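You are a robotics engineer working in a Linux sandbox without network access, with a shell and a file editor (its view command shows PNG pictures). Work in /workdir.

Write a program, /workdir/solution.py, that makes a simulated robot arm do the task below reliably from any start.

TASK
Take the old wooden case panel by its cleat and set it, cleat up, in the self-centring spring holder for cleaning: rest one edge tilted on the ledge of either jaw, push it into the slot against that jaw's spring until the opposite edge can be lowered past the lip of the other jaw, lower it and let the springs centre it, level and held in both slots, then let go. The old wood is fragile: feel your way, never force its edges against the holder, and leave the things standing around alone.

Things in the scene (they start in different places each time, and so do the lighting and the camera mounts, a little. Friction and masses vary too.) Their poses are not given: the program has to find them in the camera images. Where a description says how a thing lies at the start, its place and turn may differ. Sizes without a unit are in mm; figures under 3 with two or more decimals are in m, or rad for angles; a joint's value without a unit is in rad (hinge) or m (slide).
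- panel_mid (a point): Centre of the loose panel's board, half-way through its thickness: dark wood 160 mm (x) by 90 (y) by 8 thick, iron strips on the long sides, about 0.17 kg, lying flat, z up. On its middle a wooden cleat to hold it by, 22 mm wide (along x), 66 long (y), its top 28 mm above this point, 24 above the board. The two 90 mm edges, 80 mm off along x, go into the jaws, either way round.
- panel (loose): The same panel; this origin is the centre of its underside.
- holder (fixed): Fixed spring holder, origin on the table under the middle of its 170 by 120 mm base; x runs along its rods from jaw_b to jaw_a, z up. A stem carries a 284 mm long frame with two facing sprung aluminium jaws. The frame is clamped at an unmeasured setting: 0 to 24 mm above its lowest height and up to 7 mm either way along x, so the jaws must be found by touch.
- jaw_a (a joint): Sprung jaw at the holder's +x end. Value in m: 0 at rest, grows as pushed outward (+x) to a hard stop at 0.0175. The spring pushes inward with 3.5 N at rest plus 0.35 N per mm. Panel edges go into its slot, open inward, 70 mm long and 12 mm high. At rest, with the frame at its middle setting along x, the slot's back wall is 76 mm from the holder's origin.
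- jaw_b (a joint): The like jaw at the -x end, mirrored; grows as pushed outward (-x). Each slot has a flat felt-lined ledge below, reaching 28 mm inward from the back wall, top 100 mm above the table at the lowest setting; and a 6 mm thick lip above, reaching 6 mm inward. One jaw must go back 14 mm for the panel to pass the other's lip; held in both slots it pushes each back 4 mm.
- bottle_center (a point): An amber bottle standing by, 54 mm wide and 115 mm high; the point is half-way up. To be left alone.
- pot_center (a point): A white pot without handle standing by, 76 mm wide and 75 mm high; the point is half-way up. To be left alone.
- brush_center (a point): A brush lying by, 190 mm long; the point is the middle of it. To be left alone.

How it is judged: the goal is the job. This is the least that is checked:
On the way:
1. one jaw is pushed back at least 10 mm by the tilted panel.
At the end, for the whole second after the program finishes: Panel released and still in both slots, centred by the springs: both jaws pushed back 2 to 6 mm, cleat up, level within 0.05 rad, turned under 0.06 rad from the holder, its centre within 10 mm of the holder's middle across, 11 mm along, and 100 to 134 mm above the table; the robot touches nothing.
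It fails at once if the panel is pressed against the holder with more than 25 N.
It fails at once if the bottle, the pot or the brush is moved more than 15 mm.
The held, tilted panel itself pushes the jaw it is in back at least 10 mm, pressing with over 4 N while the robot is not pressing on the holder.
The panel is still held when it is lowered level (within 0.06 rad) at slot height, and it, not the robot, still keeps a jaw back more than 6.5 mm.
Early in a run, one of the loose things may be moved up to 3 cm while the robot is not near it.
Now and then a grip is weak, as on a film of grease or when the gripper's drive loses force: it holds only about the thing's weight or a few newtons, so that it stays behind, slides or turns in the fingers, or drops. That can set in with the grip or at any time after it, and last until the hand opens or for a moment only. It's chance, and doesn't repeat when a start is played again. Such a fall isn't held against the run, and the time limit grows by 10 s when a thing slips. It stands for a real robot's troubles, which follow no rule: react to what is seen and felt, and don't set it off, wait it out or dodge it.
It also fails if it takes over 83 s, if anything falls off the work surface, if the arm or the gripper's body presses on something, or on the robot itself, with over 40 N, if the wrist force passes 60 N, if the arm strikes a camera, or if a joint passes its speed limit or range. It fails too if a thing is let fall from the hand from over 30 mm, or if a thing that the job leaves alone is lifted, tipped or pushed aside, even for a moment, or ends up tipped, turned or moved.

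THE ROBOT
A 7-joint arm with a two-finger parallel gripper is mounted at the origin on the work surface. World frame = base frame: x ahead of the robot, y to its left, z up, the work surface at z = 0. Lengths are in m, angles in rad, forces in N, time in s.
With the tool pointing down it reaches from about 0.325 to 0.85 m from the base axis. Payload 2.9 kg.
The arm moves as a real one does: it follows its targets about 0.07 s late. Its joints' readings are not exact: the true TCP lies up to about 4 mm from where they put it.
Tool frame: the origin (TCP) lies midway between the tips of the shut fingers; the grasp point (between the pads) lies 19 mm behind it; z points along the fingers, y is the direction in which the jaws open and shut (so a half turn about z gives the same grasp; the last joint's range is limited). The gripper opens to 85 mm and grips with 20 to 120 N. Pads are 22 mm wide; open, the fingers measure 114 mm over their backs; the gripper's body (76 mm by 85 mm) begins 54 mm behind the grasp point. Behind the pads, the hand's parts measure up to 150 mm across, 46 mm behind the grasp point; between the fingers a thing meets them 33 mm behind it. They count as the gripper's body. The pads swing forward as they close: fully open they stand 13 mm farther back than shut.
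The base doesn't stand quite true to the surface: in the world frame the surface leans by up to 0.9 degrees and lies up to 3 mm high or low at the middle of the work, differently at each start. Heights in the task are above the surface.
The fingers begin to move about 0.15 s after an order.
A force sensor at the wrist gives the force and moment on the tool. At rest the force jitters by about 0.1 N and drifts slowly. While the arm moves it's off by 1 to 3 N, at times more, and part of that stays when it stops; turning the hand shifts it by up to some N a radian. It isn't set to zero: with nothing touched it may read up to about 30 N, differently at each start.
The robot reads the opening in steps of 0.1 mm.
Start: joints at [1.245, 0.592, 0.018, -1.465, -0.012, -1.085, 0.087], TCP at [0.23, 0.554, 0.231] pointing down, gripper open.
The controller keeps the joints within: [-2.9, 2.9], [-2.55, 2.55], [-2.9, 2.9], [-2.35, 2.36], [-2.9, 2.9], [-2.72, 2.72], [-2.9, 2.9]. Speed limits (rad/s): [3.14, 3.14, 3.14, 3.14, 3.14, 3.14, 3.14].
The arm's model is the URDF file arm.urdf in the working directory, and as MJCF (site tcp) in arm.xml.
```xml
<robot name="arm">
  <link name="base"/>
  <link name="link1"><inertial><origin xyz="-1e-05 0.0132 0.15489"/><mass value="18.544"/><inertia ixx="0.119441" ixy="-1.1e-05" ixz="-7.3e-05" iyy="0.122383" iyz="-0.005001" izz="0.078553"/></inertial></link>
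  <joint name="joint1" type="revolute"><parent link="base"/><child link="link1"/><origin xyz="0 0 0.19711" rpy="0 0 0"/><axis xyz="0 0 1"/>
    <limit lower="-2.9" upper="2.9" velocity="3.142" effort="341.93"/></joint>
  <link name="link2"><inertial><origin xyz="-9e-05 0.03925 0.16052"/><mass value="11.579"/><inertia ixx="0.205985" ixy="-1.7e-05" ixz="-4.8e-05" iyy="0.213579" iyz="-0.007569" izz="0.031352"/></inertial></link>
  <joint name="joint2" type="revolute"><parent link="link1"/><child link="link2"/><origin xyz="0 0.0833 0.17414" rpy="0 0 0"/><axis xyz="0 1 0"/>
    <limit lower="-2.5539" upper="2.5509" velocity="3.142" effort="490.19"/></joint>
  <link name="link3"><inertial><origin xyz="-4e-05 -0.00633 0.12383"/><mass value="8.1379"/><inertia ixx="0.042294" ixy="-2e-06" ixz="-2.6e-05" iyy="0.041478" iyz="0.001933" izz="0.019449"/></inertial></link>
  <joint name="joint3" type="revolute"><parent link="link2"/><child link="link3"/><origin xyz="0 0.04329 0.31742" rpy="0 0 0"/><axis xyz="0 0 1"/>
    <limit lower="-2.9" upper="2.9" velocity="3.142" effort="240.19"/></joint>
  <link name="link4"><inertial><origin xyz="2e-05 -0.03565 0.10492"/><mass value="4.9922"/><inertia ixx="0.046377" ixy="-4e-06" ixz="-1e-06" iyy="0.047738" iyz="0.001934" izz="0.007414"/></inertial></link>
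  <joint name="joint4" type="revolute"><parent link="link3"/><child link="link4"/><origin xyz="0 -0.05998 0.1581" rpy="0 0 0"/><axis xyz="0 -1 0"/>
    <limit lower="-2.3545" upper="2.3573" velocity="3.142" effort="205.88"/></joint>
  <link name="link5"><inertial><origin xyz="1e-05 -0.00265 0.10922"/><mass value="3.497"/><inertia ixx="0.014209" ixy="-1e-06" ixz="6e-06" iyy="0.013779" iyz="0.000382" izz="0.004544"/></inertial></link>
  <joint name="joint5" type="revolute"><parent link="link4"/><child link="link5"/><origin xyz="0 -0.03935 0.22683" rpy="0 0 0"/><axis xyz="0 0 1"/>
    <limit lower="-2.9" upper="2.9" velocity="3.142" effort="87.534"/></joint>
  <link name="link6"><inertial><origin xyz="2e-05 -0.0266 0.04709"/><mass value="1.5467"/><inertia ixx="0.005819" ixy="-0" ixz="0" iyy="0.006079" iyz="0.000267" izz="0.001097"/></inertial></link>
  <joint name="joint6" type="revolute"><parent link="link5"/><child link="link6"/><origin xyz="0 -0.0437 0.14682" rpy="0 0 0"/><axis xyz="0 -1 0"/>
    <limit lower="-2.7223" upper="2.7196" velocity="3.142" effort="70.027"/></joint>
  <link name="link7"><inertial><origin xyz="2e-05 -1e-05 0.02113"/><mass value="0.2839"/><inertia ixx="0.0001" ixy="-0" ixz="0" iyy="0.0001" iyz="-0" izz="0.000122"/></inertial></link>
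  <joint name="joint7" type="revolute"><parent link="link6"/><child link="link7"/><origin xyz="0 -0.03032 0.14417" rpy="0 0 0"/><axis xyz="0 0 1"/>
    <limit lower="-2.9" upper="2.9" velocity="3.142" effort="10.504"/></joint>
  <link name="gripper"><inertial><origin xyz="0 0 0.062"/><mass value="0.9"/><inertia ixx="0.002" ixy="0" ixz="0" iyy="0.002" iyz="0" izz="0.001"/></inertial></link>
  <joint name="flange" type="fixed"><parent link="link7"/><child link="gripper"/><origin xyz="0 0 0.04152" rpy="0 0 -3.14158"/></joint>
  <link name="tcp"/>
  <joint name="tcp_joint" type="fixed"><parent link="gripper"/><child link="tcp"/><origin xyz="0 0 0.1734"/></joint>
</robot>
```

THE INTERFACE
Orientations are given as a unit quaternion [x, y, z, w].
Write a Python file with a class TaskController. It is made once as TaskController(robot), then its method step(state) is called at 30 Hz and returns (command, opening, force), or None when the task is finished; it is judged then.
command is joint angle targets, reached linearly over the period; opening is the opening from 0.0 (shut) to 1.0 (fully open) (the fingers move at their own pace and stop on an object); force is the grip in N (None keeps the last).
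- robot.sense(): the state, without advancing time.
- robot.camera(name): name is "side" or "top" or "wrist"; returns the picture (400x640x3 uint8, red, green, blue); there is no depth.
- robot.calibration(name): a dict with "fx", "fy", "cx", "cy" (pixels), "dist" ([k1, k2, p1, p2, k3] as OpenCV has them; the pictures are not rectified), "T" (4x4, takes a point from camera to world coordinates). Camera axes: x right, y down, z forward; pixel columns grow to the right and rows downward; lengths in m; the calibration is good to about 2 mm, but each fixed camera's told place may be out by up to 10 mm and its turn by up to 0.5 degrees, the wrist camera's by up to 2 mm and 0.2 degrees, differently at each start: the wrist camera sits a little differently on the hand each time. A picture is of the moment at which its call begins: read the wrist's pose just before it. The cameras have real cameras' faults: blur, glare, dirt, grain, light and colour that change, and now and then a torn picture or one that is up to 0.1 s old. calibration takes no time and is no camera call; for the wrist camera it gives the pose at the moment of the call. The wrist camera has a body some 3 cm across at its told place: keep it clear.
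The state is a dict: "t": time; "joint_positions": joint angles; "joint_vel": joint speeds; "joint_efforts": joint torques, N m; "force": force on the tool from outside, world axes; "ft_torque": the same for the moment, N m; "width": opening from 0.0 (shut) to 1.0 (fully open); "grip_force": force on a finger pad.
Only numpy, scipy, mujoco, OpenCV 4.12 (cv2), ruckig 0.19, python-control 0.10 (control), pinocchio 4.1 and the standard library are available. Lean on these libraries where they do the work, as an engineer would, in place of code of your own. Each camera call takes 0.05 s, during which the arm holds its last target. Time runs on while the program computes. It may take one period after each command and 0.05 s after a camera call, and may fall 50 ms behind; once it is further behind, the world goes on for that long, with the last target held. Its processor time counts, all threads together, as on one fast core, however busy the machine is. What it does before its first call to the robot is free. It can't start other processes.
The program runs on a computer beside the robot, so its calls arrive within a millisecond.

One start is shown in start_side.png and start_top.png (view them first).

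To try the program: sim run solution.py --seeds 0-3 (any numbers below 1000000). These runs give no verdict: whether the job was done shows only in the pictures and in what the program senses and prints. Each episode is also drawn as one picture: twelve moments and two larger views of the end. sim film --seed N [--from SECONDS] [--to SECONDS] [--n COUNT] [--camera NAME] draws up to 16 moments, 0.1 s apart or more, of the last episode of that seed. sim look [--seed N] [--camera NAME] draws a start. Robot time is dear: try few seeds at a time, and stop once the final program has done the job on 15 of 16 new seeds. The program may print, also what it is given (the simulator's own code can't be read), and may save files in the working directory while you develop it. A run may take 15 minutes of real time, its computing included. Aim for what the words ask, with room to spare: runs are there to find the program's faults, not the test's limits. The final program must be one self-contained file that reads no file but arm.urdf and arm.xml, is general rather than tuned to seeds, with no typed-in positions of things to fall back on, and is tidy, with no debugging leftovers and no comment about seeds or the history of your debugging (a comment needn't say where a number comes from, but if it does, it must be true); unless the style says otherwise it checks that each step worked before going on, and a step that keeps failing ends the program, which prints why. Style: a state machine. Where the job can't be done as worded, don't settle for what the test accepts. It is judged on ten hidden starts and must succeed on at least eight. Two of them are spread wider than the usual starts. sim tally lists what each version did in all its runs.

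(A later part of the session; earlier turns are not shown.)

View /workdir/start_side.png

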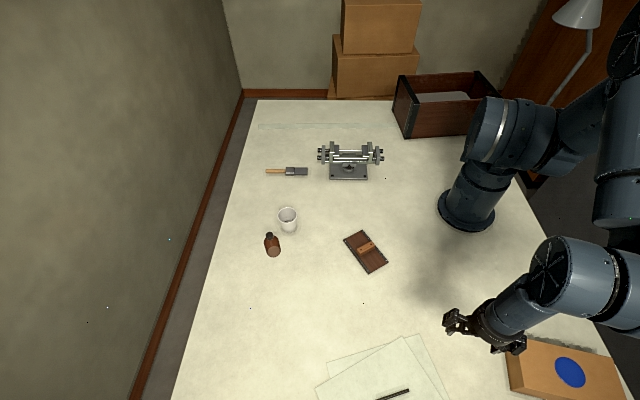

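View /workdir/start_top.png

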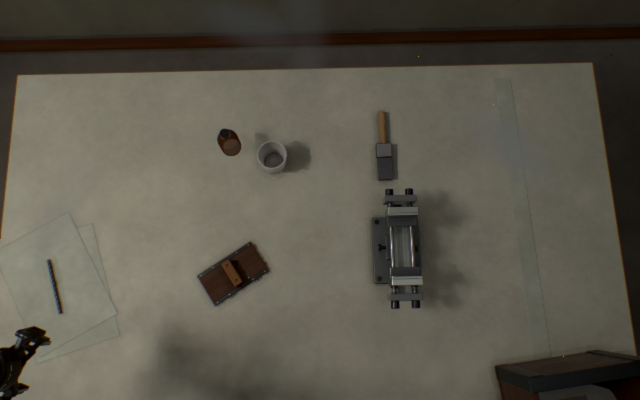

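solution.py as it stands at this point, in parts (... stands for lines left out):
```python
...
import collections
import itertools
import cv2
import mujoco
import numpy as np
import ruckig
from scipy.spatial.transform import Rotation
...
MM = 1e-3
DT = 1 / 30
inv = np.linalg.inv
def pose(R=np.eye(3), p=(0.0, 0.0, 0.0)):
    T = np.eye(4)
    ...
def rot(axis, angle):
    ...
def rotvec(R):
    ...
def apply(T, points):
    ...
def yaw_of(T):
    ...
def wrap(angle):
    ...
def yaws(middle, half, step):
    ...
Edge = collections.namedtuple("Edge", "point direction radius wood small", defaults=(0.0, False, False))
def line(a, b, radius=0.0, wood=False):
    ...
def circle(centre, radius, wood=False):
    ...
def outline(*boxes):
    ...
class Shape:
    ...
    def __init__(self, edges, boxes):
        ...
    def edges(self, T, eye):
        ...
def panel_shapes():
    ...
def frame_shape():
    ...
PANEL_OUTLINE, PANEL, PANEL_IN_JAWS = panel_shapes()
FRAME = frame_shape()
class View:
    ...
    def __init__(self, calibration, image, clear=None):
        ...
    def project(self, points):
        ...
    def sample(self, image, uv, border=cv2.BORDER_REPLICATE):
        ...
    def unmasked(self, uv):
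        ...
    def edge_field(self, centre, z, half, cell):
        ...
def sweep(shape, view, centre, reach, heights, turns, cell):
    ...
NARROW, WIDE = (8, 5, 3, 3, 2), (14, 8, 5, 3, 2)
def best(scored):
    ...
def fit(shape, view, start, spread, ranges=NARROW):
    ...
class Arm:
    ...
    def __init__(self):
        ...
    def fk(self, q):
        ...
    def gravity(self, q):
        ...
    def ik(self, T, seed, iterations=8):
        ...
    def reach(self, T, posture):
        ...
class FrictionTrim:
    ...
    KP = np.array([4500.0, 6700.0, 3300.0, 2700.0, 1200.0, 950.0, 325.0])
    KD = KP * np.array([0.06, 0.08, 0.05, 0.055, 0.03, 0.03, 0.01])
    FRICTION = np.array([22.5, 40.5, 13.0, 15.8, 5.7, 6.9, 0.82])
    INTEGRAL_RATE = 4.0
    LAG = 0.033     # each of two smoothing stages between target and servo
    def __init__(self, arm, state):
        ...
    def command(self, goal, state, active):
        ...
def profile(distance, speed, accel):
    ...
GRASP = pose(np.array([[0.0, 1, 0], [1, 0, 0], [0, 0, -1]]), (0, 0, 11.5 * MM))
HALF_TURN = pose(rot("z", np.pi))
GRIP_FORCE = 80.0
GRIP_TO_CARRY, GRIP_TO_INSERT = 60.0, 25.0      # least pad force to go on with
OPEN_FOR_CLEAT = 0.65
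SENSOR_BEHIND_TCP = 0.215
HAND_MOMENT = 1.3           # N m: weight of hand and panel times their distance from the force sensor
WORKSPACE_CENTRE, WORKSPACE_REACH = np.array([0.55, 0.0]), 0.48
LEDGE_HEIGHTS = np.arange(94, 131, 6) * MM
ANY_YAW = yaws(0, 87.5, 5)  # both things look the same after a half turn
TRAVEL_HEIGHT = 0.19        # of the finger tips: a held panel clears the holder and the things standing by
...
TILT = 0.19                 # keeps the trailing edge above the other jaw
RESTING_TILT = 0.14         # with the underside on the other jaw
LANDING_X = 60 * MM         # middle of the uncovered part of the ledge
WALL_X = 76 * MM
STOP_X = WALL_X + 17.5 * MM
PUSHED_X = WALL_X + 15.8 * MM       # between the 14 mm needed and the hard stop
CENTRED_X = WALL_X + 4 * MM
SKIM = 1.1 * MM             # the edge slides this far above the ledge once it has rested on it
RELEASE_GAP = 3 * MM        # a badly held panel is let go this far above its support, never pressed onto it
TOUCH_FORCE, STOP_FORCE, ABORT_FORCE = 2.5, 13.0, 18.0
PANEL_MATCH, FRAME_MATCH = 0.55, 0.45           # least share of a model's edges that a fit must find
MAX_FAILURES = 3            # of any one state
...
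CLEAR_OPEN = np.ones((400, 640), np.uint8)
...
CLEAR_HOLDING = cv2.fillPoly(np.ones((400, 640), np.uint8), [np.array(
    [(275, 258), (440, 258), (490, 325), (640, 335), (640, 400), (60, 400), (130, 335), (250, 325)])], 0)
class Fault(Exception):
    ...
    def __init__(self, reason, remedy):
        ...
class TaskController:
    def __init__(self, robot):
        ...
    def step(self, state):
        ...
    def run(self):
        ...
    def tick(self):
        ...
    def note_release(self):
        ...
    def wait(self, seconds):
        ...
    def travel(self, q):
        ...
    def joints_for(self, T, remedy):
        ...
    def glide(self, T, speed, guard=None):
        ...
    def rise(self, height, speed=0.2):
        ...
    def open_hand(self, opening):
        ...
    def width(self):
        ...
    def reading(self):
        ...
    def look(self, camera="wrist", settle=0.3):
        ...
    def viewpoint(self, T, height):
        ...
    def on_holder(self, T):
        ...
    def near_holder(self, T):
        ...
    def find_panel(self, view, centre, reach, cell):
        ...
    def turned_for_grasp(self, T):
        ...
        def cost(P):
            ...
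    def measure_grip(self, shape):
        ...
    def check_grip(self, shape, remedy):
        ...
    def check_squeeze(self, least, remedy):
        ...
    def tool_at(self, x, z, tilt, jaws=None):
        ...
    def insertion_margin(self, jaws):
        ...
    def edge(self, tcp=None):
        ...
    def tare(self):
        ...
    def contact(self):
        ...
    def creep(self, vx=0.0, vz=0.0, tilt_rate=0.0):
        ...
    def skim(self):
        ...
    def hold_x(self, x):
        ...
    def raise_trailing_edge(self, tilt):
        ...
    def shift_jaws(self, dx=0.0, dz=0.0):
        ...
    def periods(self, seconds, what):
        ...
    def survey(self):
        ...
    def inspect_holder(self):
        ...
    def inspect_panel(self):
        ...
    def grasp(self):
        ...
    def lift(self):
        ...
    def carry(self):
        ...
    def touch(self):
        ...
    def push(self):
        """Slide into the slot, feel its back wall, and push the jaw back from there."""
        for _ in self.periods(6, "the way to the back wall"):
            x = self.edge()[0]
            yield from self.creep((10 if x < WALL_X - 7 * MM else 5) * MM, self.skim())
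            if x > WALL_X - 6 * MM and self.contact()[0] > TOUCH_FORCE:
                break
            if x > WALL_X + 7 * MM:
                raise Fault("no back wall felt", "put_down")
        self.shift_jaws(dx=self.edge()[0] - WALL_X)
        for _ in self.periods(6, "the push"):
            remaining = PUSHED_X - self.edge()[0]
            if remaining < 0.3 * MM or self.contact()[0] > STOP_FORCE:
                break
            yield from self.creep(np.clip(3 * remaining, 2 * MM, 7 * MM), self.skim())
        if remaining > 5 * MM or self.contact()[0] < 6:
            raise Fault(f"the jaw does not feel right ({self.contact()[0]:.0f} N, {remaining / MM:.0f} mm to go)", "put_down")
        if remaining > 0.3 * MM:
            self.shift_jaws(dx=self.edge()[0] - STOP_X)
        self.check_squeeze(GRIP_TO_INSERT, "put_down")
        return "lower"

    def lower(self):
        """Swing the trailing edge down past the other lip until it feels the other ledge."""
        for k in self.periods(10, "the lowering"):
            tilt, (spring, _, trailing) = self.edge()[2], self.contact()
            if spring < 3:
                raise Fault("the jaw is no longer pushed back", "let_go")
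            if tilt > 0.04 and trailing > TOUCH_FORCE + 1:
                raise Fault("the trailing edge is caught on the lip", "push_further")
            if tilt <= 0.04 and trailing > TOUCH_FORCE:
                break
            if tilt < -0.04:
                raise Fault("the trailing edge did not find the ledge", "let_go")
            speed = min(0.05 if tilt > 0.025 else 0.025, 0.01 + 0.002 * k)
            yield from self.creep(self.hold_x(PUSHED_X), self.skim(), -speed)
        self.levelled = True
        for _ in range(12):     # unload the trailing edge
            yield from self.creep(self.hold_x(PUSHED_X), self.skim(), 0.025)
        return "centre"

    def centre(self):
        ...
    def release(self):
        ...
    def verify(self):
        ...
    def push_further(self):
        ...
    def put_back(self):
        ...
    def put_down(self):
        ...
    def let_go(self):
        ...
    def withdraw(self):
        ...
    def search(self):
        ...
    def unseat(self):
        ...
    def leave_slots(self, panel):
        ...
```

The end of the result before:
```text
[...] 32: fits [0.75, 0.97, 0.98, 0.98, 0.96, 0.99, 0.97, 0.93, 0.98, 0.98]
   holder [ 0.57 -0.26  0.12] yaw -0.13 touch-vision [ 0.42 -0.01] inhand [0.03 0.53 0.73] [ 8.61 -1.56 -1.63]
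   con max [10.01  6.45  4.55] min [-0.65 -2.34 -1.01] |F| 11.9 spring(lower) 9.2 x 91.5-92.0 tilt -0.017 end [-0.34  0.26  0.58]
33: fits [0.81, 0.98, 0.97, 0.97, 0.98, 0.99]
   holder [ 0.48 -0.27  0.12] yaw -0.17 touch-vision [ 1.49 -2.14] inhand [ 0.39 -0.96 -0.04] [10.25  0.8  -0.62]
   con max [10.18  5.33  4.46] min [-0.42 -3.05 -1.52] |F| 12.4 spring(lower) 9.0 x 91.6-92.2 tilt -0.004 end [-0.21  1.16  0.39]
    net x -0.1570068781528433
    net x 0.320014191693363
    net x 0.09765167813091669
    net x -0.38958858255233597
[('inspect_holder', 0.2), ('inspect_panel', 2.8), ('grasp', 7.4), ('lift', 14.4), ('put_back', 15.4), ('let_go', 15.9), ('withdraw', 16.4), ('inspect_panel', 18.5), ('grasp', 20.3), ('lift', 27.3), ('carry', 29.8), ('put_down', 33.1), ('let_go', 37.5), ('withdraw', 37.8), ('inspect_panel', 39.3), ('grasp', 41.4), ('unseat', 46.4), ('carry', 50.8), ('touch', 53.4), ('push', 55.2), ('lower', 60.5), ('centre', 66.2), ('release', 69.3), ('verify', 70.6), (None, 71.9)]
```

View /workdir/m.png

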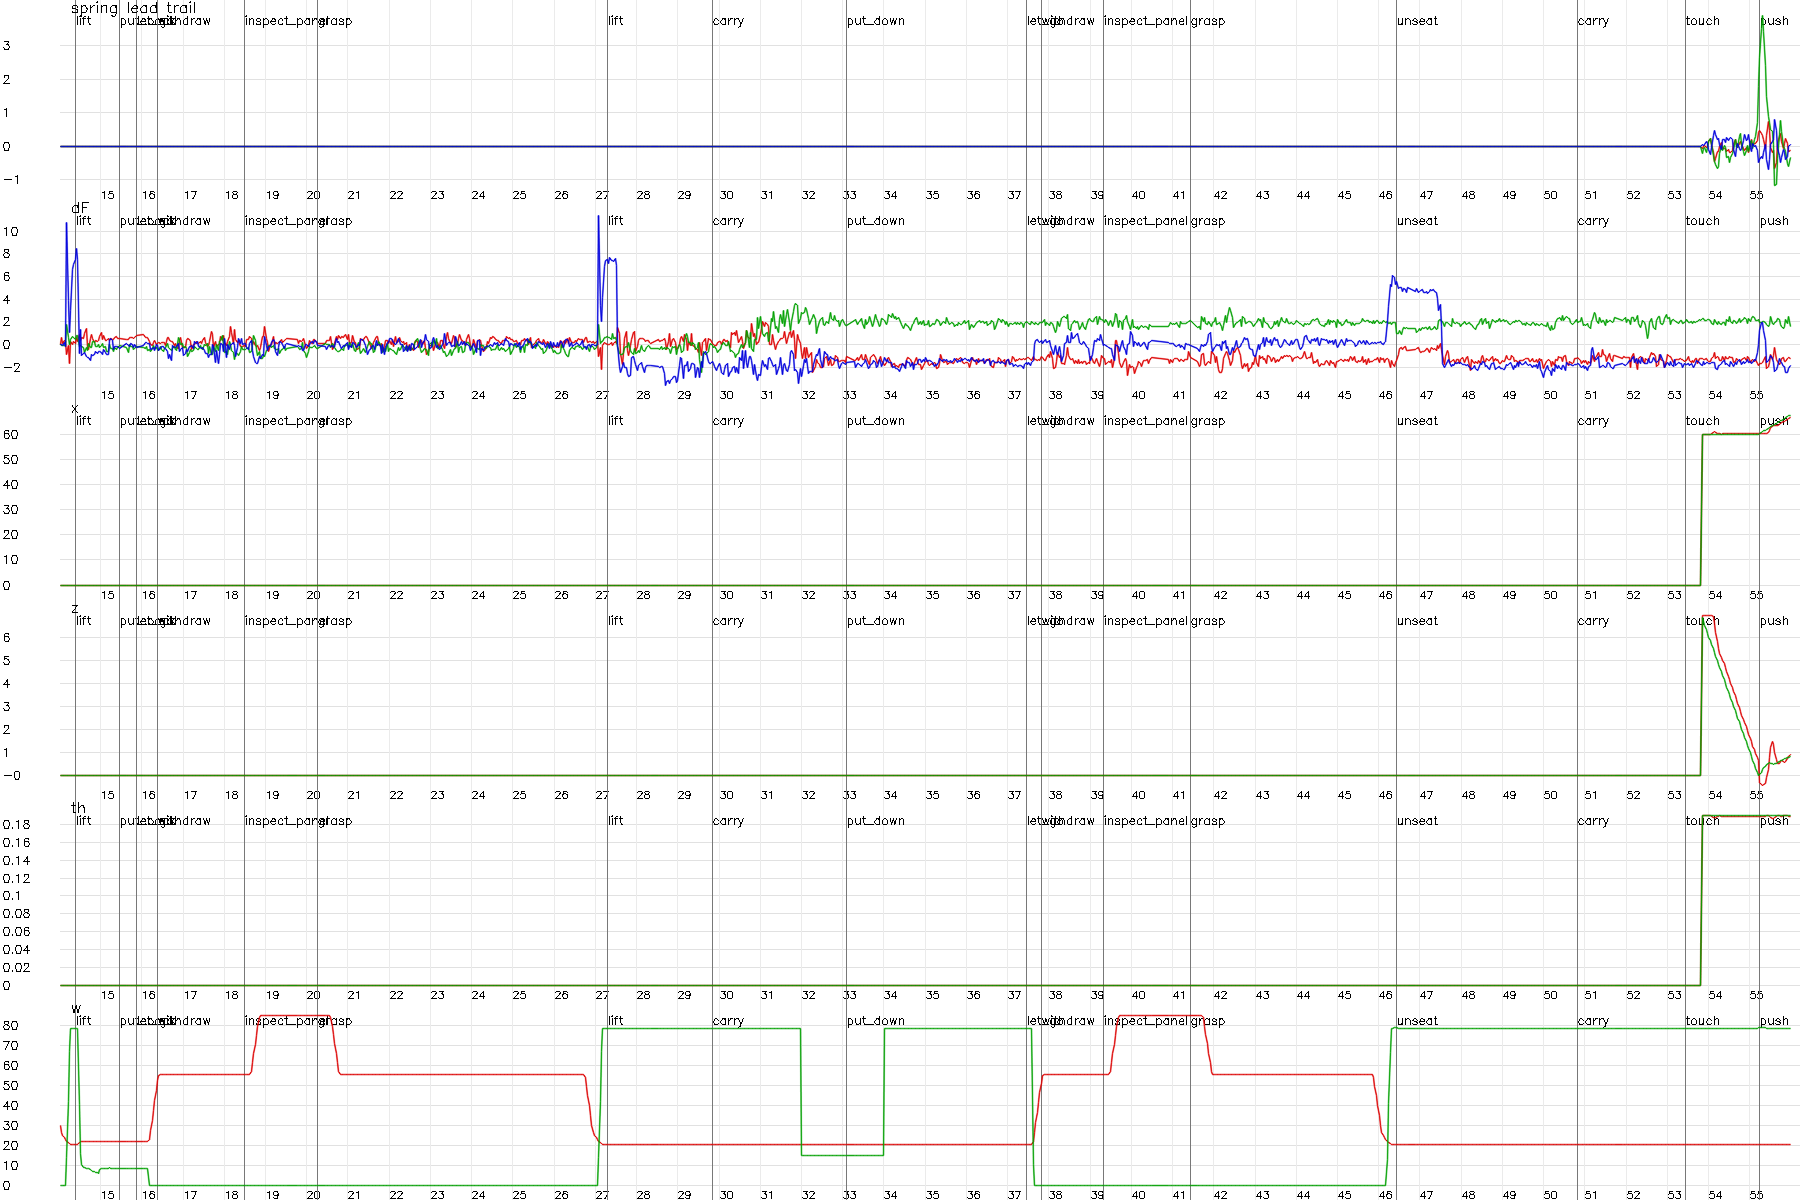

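```bash
cd /workdir; python - <<'E'
s=open('/workdir/solution.py').read()
def rep(a,b):
    global s
    assert s.count(a)==1,(s.count(a),a);s=s.replace(a,b)
rep("if tilt < -0.04:","if tilt < -0.055:")
rep('''        if remaining > 5 * MM or self.contact()[0] < 6:
            raise Fault(f"the jaw does not feel right ({self.contact()[0]:.0f} N, {remaining / MM:.0f} mm to go)", "put_down")
''','''        spring = self.contact()[0]
        if remaining > 5 * MM or spring < 6:
            raise Fault(f"the jaw does not feel right ({spring:.0f} N, {remaining / MM:.0f} mm to go)", "put_down")
''')
open('/workdir/solution.py','w').write(s)
E
sed -n '1,60p' solution.py; sim run solution.py --seeds 5000-5007 | tee fin1.txt | grep -v -E "printed:|drawn"
```

```text
"""Set the wooden panel in the self-centring spring holder.

A fixed camera finds panel and holder, the wrist camera refines them by fitting edge models, and the ledge and
the slot's back wall are found by touch. TaskController is a state machine:

    survey > inspect_holder > inspect_panel > grasp > lift > carry > touch > push > lower > centre > release > verify

Each state checks its own result. A slip or a jam leads through the recovery states back to inspect_panel, and
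a panel taken up again from the holder rejoins the sequence through unseat.
"""
import collections
import itertools

import cv2
import mujoco
import numpy as np
import ruckig
from scipy.spatial.transform import Rotation

cv2.setNumThreads(1)
MM = 1e-3
DT = 1 / 30
inv = np.linalg.inv


def pose(R=np.eye(3), p=(0.0, 0.0, 0.0)):
    T = np.eye(4)
    T[:3, :3], T[:3, 3] = R, p
    return T


def rot(axis, angle):
    return Rotation.from_euler(axis, angle).as_matrix()


def rotvec(R):
    return Rotation.from_matrix(R).as_rotvec()


def apply(T, points):
    return points @ T[:3, :3].T + T[:3, 3]


def yaw_of(T):
    return np.arctan2(T[1, 0], T[0, 0])


def wrap(angle):
    return (angle + np.pi) % (2 * np.pi) - np.pi


def yaws(middle, half, step):
    """Turns about z within `half` degrees of the angle `middle`, `step` degrees apart."""
    return [rot("z", middle + a) for a in np.radians(np.arange(-half, half + 0.1, step))]


# ---------------------------------------------------------------- vision

# A sample of a model's edge, in mm. `radius` offsets it to a rod's outline, `wood` says that wood lies to its
# left and bare metal or background to its right, `small` that it belongs to a detail easily mistaken from afar.
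seed 5000: ran (37.55 s, 1.1 s of it while the program computed)
  peaks (forces smoothed over 0.04 s; joint_speed as a share of its limit): {'wrist_N': 10.25, 'joint_speed': 0.5}
    36.1 s: the panel is seated (match 0.99, off by [-0.1 -0.   0.4] mm and [-0.004 -0.006 -0.002] rad)
seed 5001: ran (36.24 s, 1.19 s of it while the program computed)
  peaks (forces smoothed over 0.04 s; joint_speed as a share of its limit): {'wrist_N': 9.8, 'joint_speed': 0.5}
    34.8 s: the panel is seated (match 0.99, off by [-0.9  0.3 -0.2] mm and [ 0.    -0.003 -0.002] rad)
seed 5002: ran (35.83 s, 1.12 s of it while the program computed)
  peaks (forces smoothed over 0.04 s; joint_speed as a share of its limit): {'wrist_N': 10.02, 'joint_speed': 0.49}
    34.4 s: the panel is seated (match 0.98, off by [-0.2 -0.8 -0.8] mm and [-0.001 -0.001 -0.002] rad)
seed 5003: ran (45.11 s, 1.21 s of it while the program computed)
  peaks (forces smoothed over 0.04 s; joint_speed as a share of its limit): {'wrist_N': 10.67, 'joint_speed': 0.47}
    10.2 s, lift: the grip is weak (17 N)
    43.7 s: the panel is seated (match 0.99, off by [-0.3 -1.9  1.6] mm and [-0.004 -0.002 -0.003] rad)
seed 5004: ran (50.72 s, 1.27 s of it while the program computed)
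  peaks (forces smoothed over 0.04 s; joint_speed as a share of its limit): {'wrist_N': 10.4, 'joint_speed': 0.5}
    12.7 s, lift: the grip is weak (39 N)
    49.3 s: the panel is seated (match 0.97, off by [-0.1 -0.2 -0.4] mm and [-0.008  0.001 -0.003] rad)
seed 5005: ran (36.73 s, 1.18 s of it while the program computed)
  peaks (forces smoothed over 0.04 s; joint_speed as a share of its limit): {'wrist_N': 9.63, 'joint_speed': 0.45}
    35.3 s: the panel is seated (match 0.98, off by [ 0.5 -0.2 -1.4] mm and [-0.005  0.004  0.001] rad)
seed 5006: ran (36.45 s, 1.13 s of it while the program computed)
  peaks (forces smoothed over 0.04 s; joint_speed as a share of its limit): {'wrist_N': 10.3, 'joint_speed': 0.5}
    35.0 s: the panel is seated (match 0.99, off by [-0.5 -1.4 -0.9] mm and [-0.002 -0.008  0.001] rad)
seed 5007: ran (46.24 s, 1.34 s of it while the program computed)
  peaks (forces smoothed over 0.04 s; joint_speed as a share of its limit): {'wrist_N': 9.81, 'joint_speed': 0.5}
    10.9 s, lift: the grip is weak (39 N)
    44.8 s: the panel is seated (match 0.97, off by [ 0.3 -0.  -1.7] mm and [-0.003  0.001 -0.001] rad)
8 run
```

```bash
cd /workdir; sim run solution.py --seeds 5008-5015 | tee fin2.txt | grep -v -E "printed:|drawn"
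python - <<'E'
import re,cv2,numpy as np
fs=re.findall(r'picture: (\S+)',open('fin1.txt').read()+open('fin2.txt').read());W=[];S=[]
for f in fs:
    im=cv2.imread(f);W.append(cv2.resize(im[675:,:600],(480,360)));S.append(np.hstack([im[0:225,0:300],im[450:675,900:1200]]))
print(len(fs))
cv2.imwrite('m.png',np.vstack([np.hstack(W[i:i+4]) for i in range(0,16,4)]))
cv2.imwrite('m2.png',np.vstack([np.hstack((S+[S[0]*0]*2)[i:i+3]) for i in range(0,18,3)]))
E
sim tally solution.py
```

View /workdir/m.png

View /workdir/m2.png

```text
seed 5008: ran (36.16 s, 1.18 s of it while the program computed)
  peaks (forces smoothed over 0.04 s; joint_speed as a share of its limit): {'wrist_N': 10.03, 'joint_speed': 0.5}
    34.7 s: the panel is seated (match 0.98, off by [ 0.7  0.2 -0.5] mm and [ 0.001  0.006 -0.002] rad)
seed 5009: ran (37.23 s, 1.18 s of it while the program computed)
  peaks (forces smoothed over 0.04 s; joint_speed as a share of its limit): {'wrist_N': 9.97, 'joint_speed': 0.39}
    35.8 s: the panel is seated (match 0.98, off by [-0.2  0.1  1.2] mm and [-0.007  0.     0.001] rad)
seed 5010: ran (35.88 s, 1.23 s of it while the program computed)
  peaks (forces smoothed over 0.04 s; joint_speed as a share of its limit): {'wrist_N': 9.93, 'joint_speed': 0.49}
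    34.4 s: the panel is seated (match 0.98, off by [ 0.5 -1.3  1.4] mm and [-0.006 -0.001 -0.001] rad)
seed 5011: ran (36.25 s, 1.17 s of it while the program computed)
  peaks (forces smoothed over 0.04 s; joint_speed as a share of its limit): {'wrist_N': 10.29, 'joint_speed': 0.49}
    34.8 s: the panel is seated (match 0.98, off by [ 0.1 -1.4 -0.2] mm and [-0.001 -0.004 -0.   ] rad)
seed 5012: ran (35.88 s, 1.23 s of it while the program computed)
  peaks (forces smoothed over 0.04 s; joint_speed as a share of its limit): {'wrist_N': 9.91, 'joint_speed': 0.49}
    34.4 s: the panel is seated (match 0.96, off by [-0.1 -1.   1.2] mm and [-0.005  0.002 -0.003] rad)
seed 5013: ran (49.45 s, 1.3 s of it while the program computed)
  peaks (forces smoothed over 0.04 s; joint_speed as a share of its limit): {'wrist_N': 11.07, 'joint_speed': 0.5}
    11.9 s, lift: the grip is weak (39 N)
    48.0 s: the panel is seated (match 0.96, off by [ 0.5 -1.7  1.2] mm and [-0.006 -0.009  0.   ] rad)
seed 5014: ran (35.76 s, 1.21 s of it while the program computed)
  peaks (forces smoothed over 0.04 s; joint_speed as a share of its limit): {'wrist_N': 10.87, 'joint_speed': 0.49}
    34.3 s: the panel is seated (match 0.96, off by [-0.4 -0.9  1.3] mm and [-0.     0.002 -0.001] rad)
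seed 5015: ran (35.97 s, 1.15 s of it while the program computed)
  peaks (forces smoothed over 0.04 s; joint_speed as a share of its limit): {'wrist_N': 10.03, 'joint_speed': 0.44}
    34.5 s: the panel is seated (match 0.99, off by [ 0.2 -1.  -0.1] mm and [-0.004 -0.002 -0.001] rad)
8 run
16
versions 1-6: 21 runs
version 7, dbg.py: 1 runs, on seeds 1; peak wrist force 11 N, highest fall 136 mm, largest shift of a thing to be left alone 0 mm
version 8, dbg.py: 1 runs, on seeds 2; peak wrist force 10 N, highest fall 34 mm, largest shift of a thing to be left alone 0 mm
version 9, dbg.py: 1 runs, on seeds 4; peak wrist force 13 N, highest fall 0 mm, largest shift of a thing to be left alone 0 mm
version 10, dbg.py: 1 runs, on seeds 5; peak wrist force 10 N, highest fall 0 mm, largest shift of a thing to be left alone 0 mm
version 11, dbg.py: 1 runs, on seeds 6; peak wrist force 12 N, highest fall 0 mm, largest shift of a thing to be left alone 0 mm
version 12, dbg.py: 1 runs, on seeds 7; peak wrist force 12 N, highest fall 0 mm, largest shift of a thing to be left alone 0 mm
version 13, dbg.py: 1 runs, on seeds 12; peak wrist force 5 N, highest fall 52 mm, largest shift of a thing to be left alone 0 mm
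version 14, dbg.py: 8 runs, on seeds 20-27; peak wrist force 20 N, highest fall 0 mm, largest shift of a thing to be left alone 0 mm
version 15, dbg.py: 1 runs, on seeds 30; peak wrist force 11 N, highest fall 1 mm, largest shift of a thing to be left alone 0 mm
version 16, dbg.py: 1 runs, on seeds 31; peak wrist force 10 N, highest fall 1 mm, largest shift of a thing to be left alone 0 mm
version 17, dbg.py: 2 runs, on seeds 32-33; peak wrist force 11 N, highest fall 0 mm, largest shift of a thing to be left alone 0 mm
version 18, solution.py as it stands: 16 runs, on seeds 5000-5015; peak wrist force 11 N, highest fall 1 mm, largest shift of a thing to be left alone 0 mm
```

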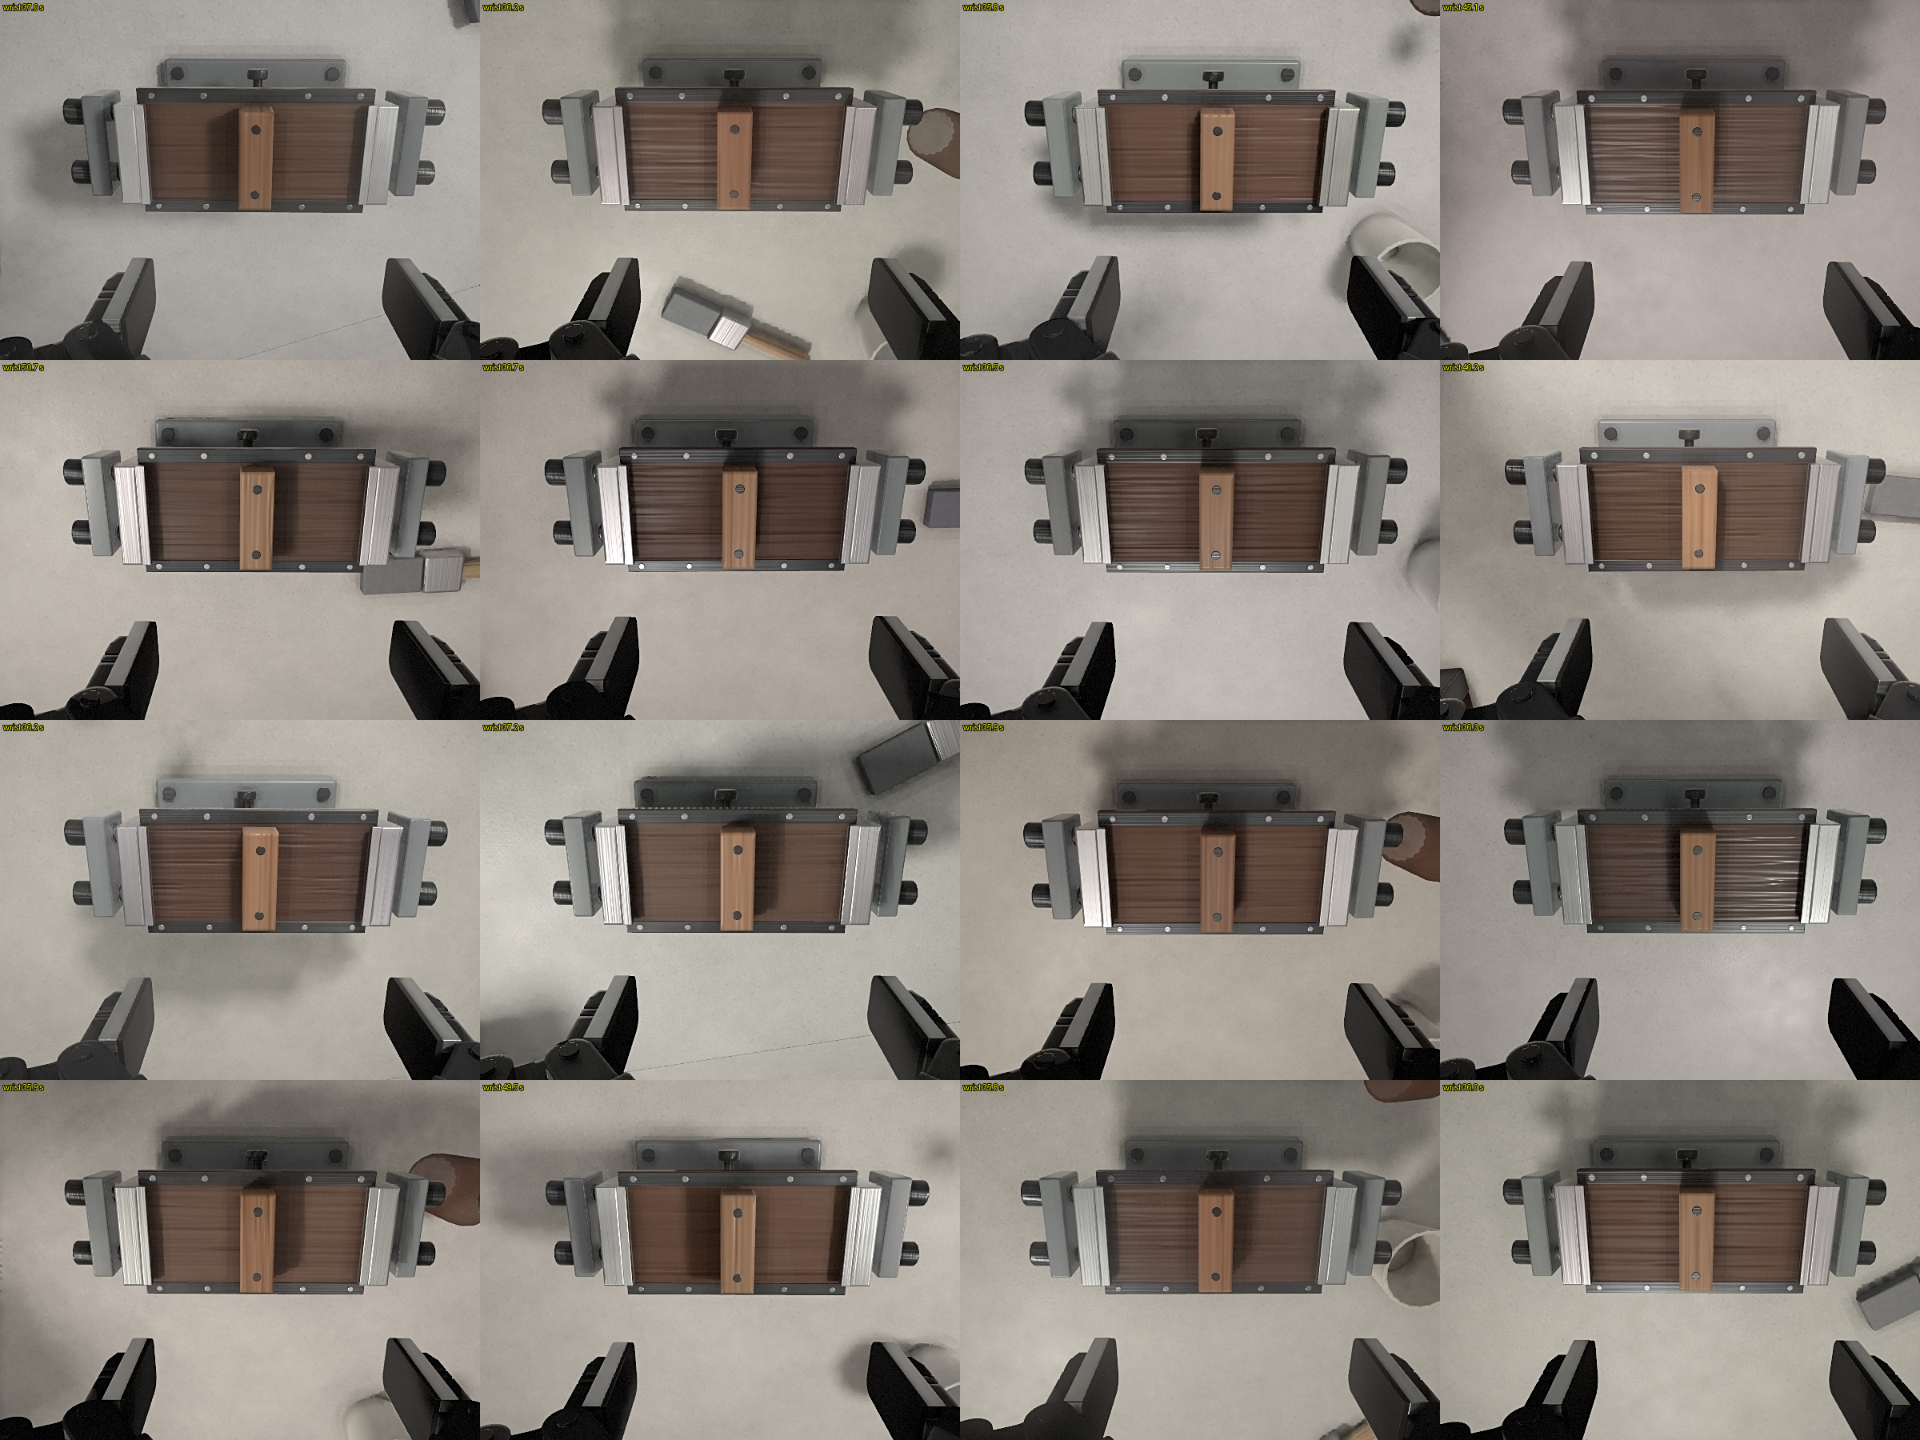

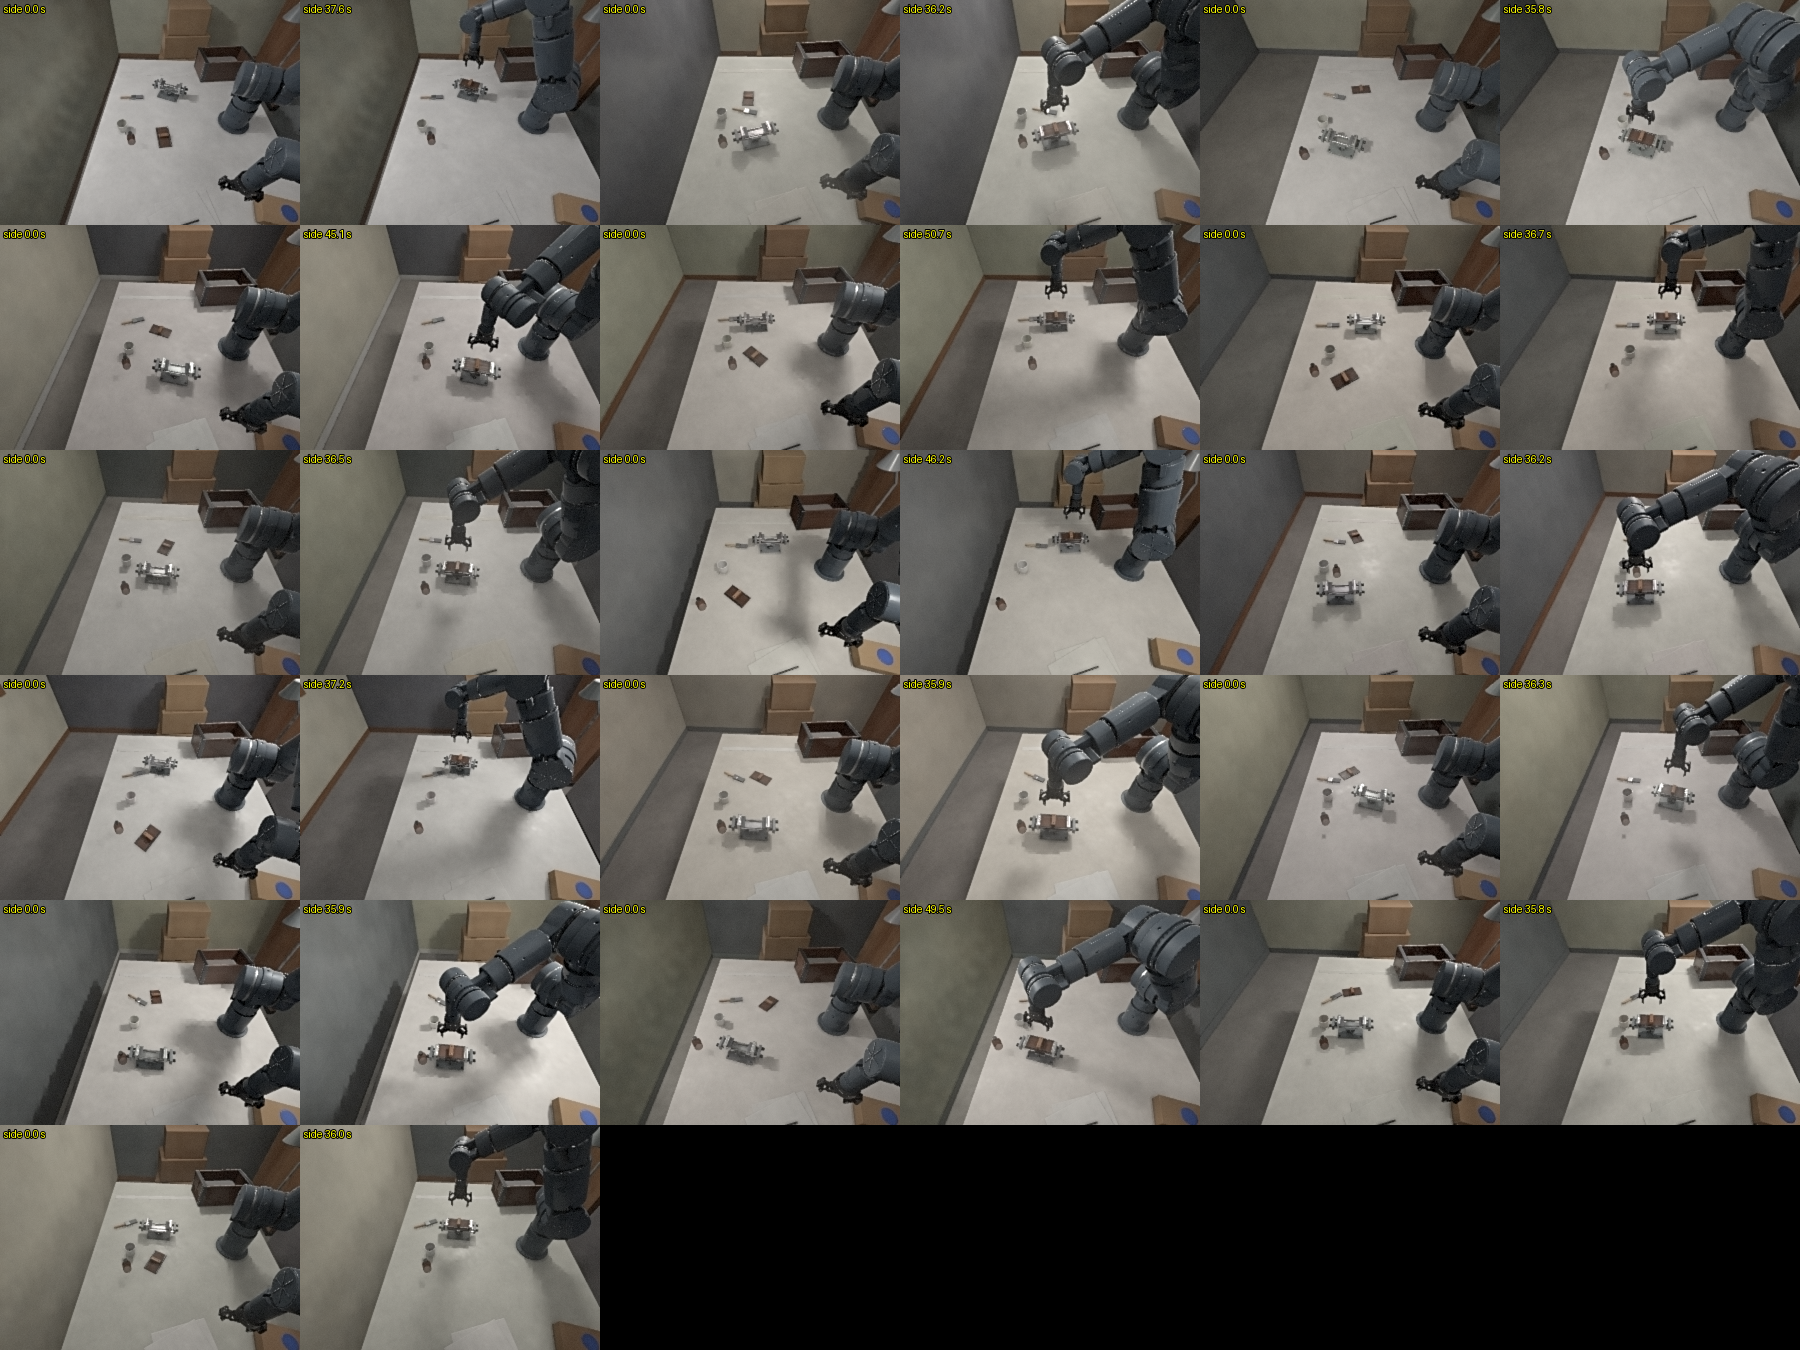

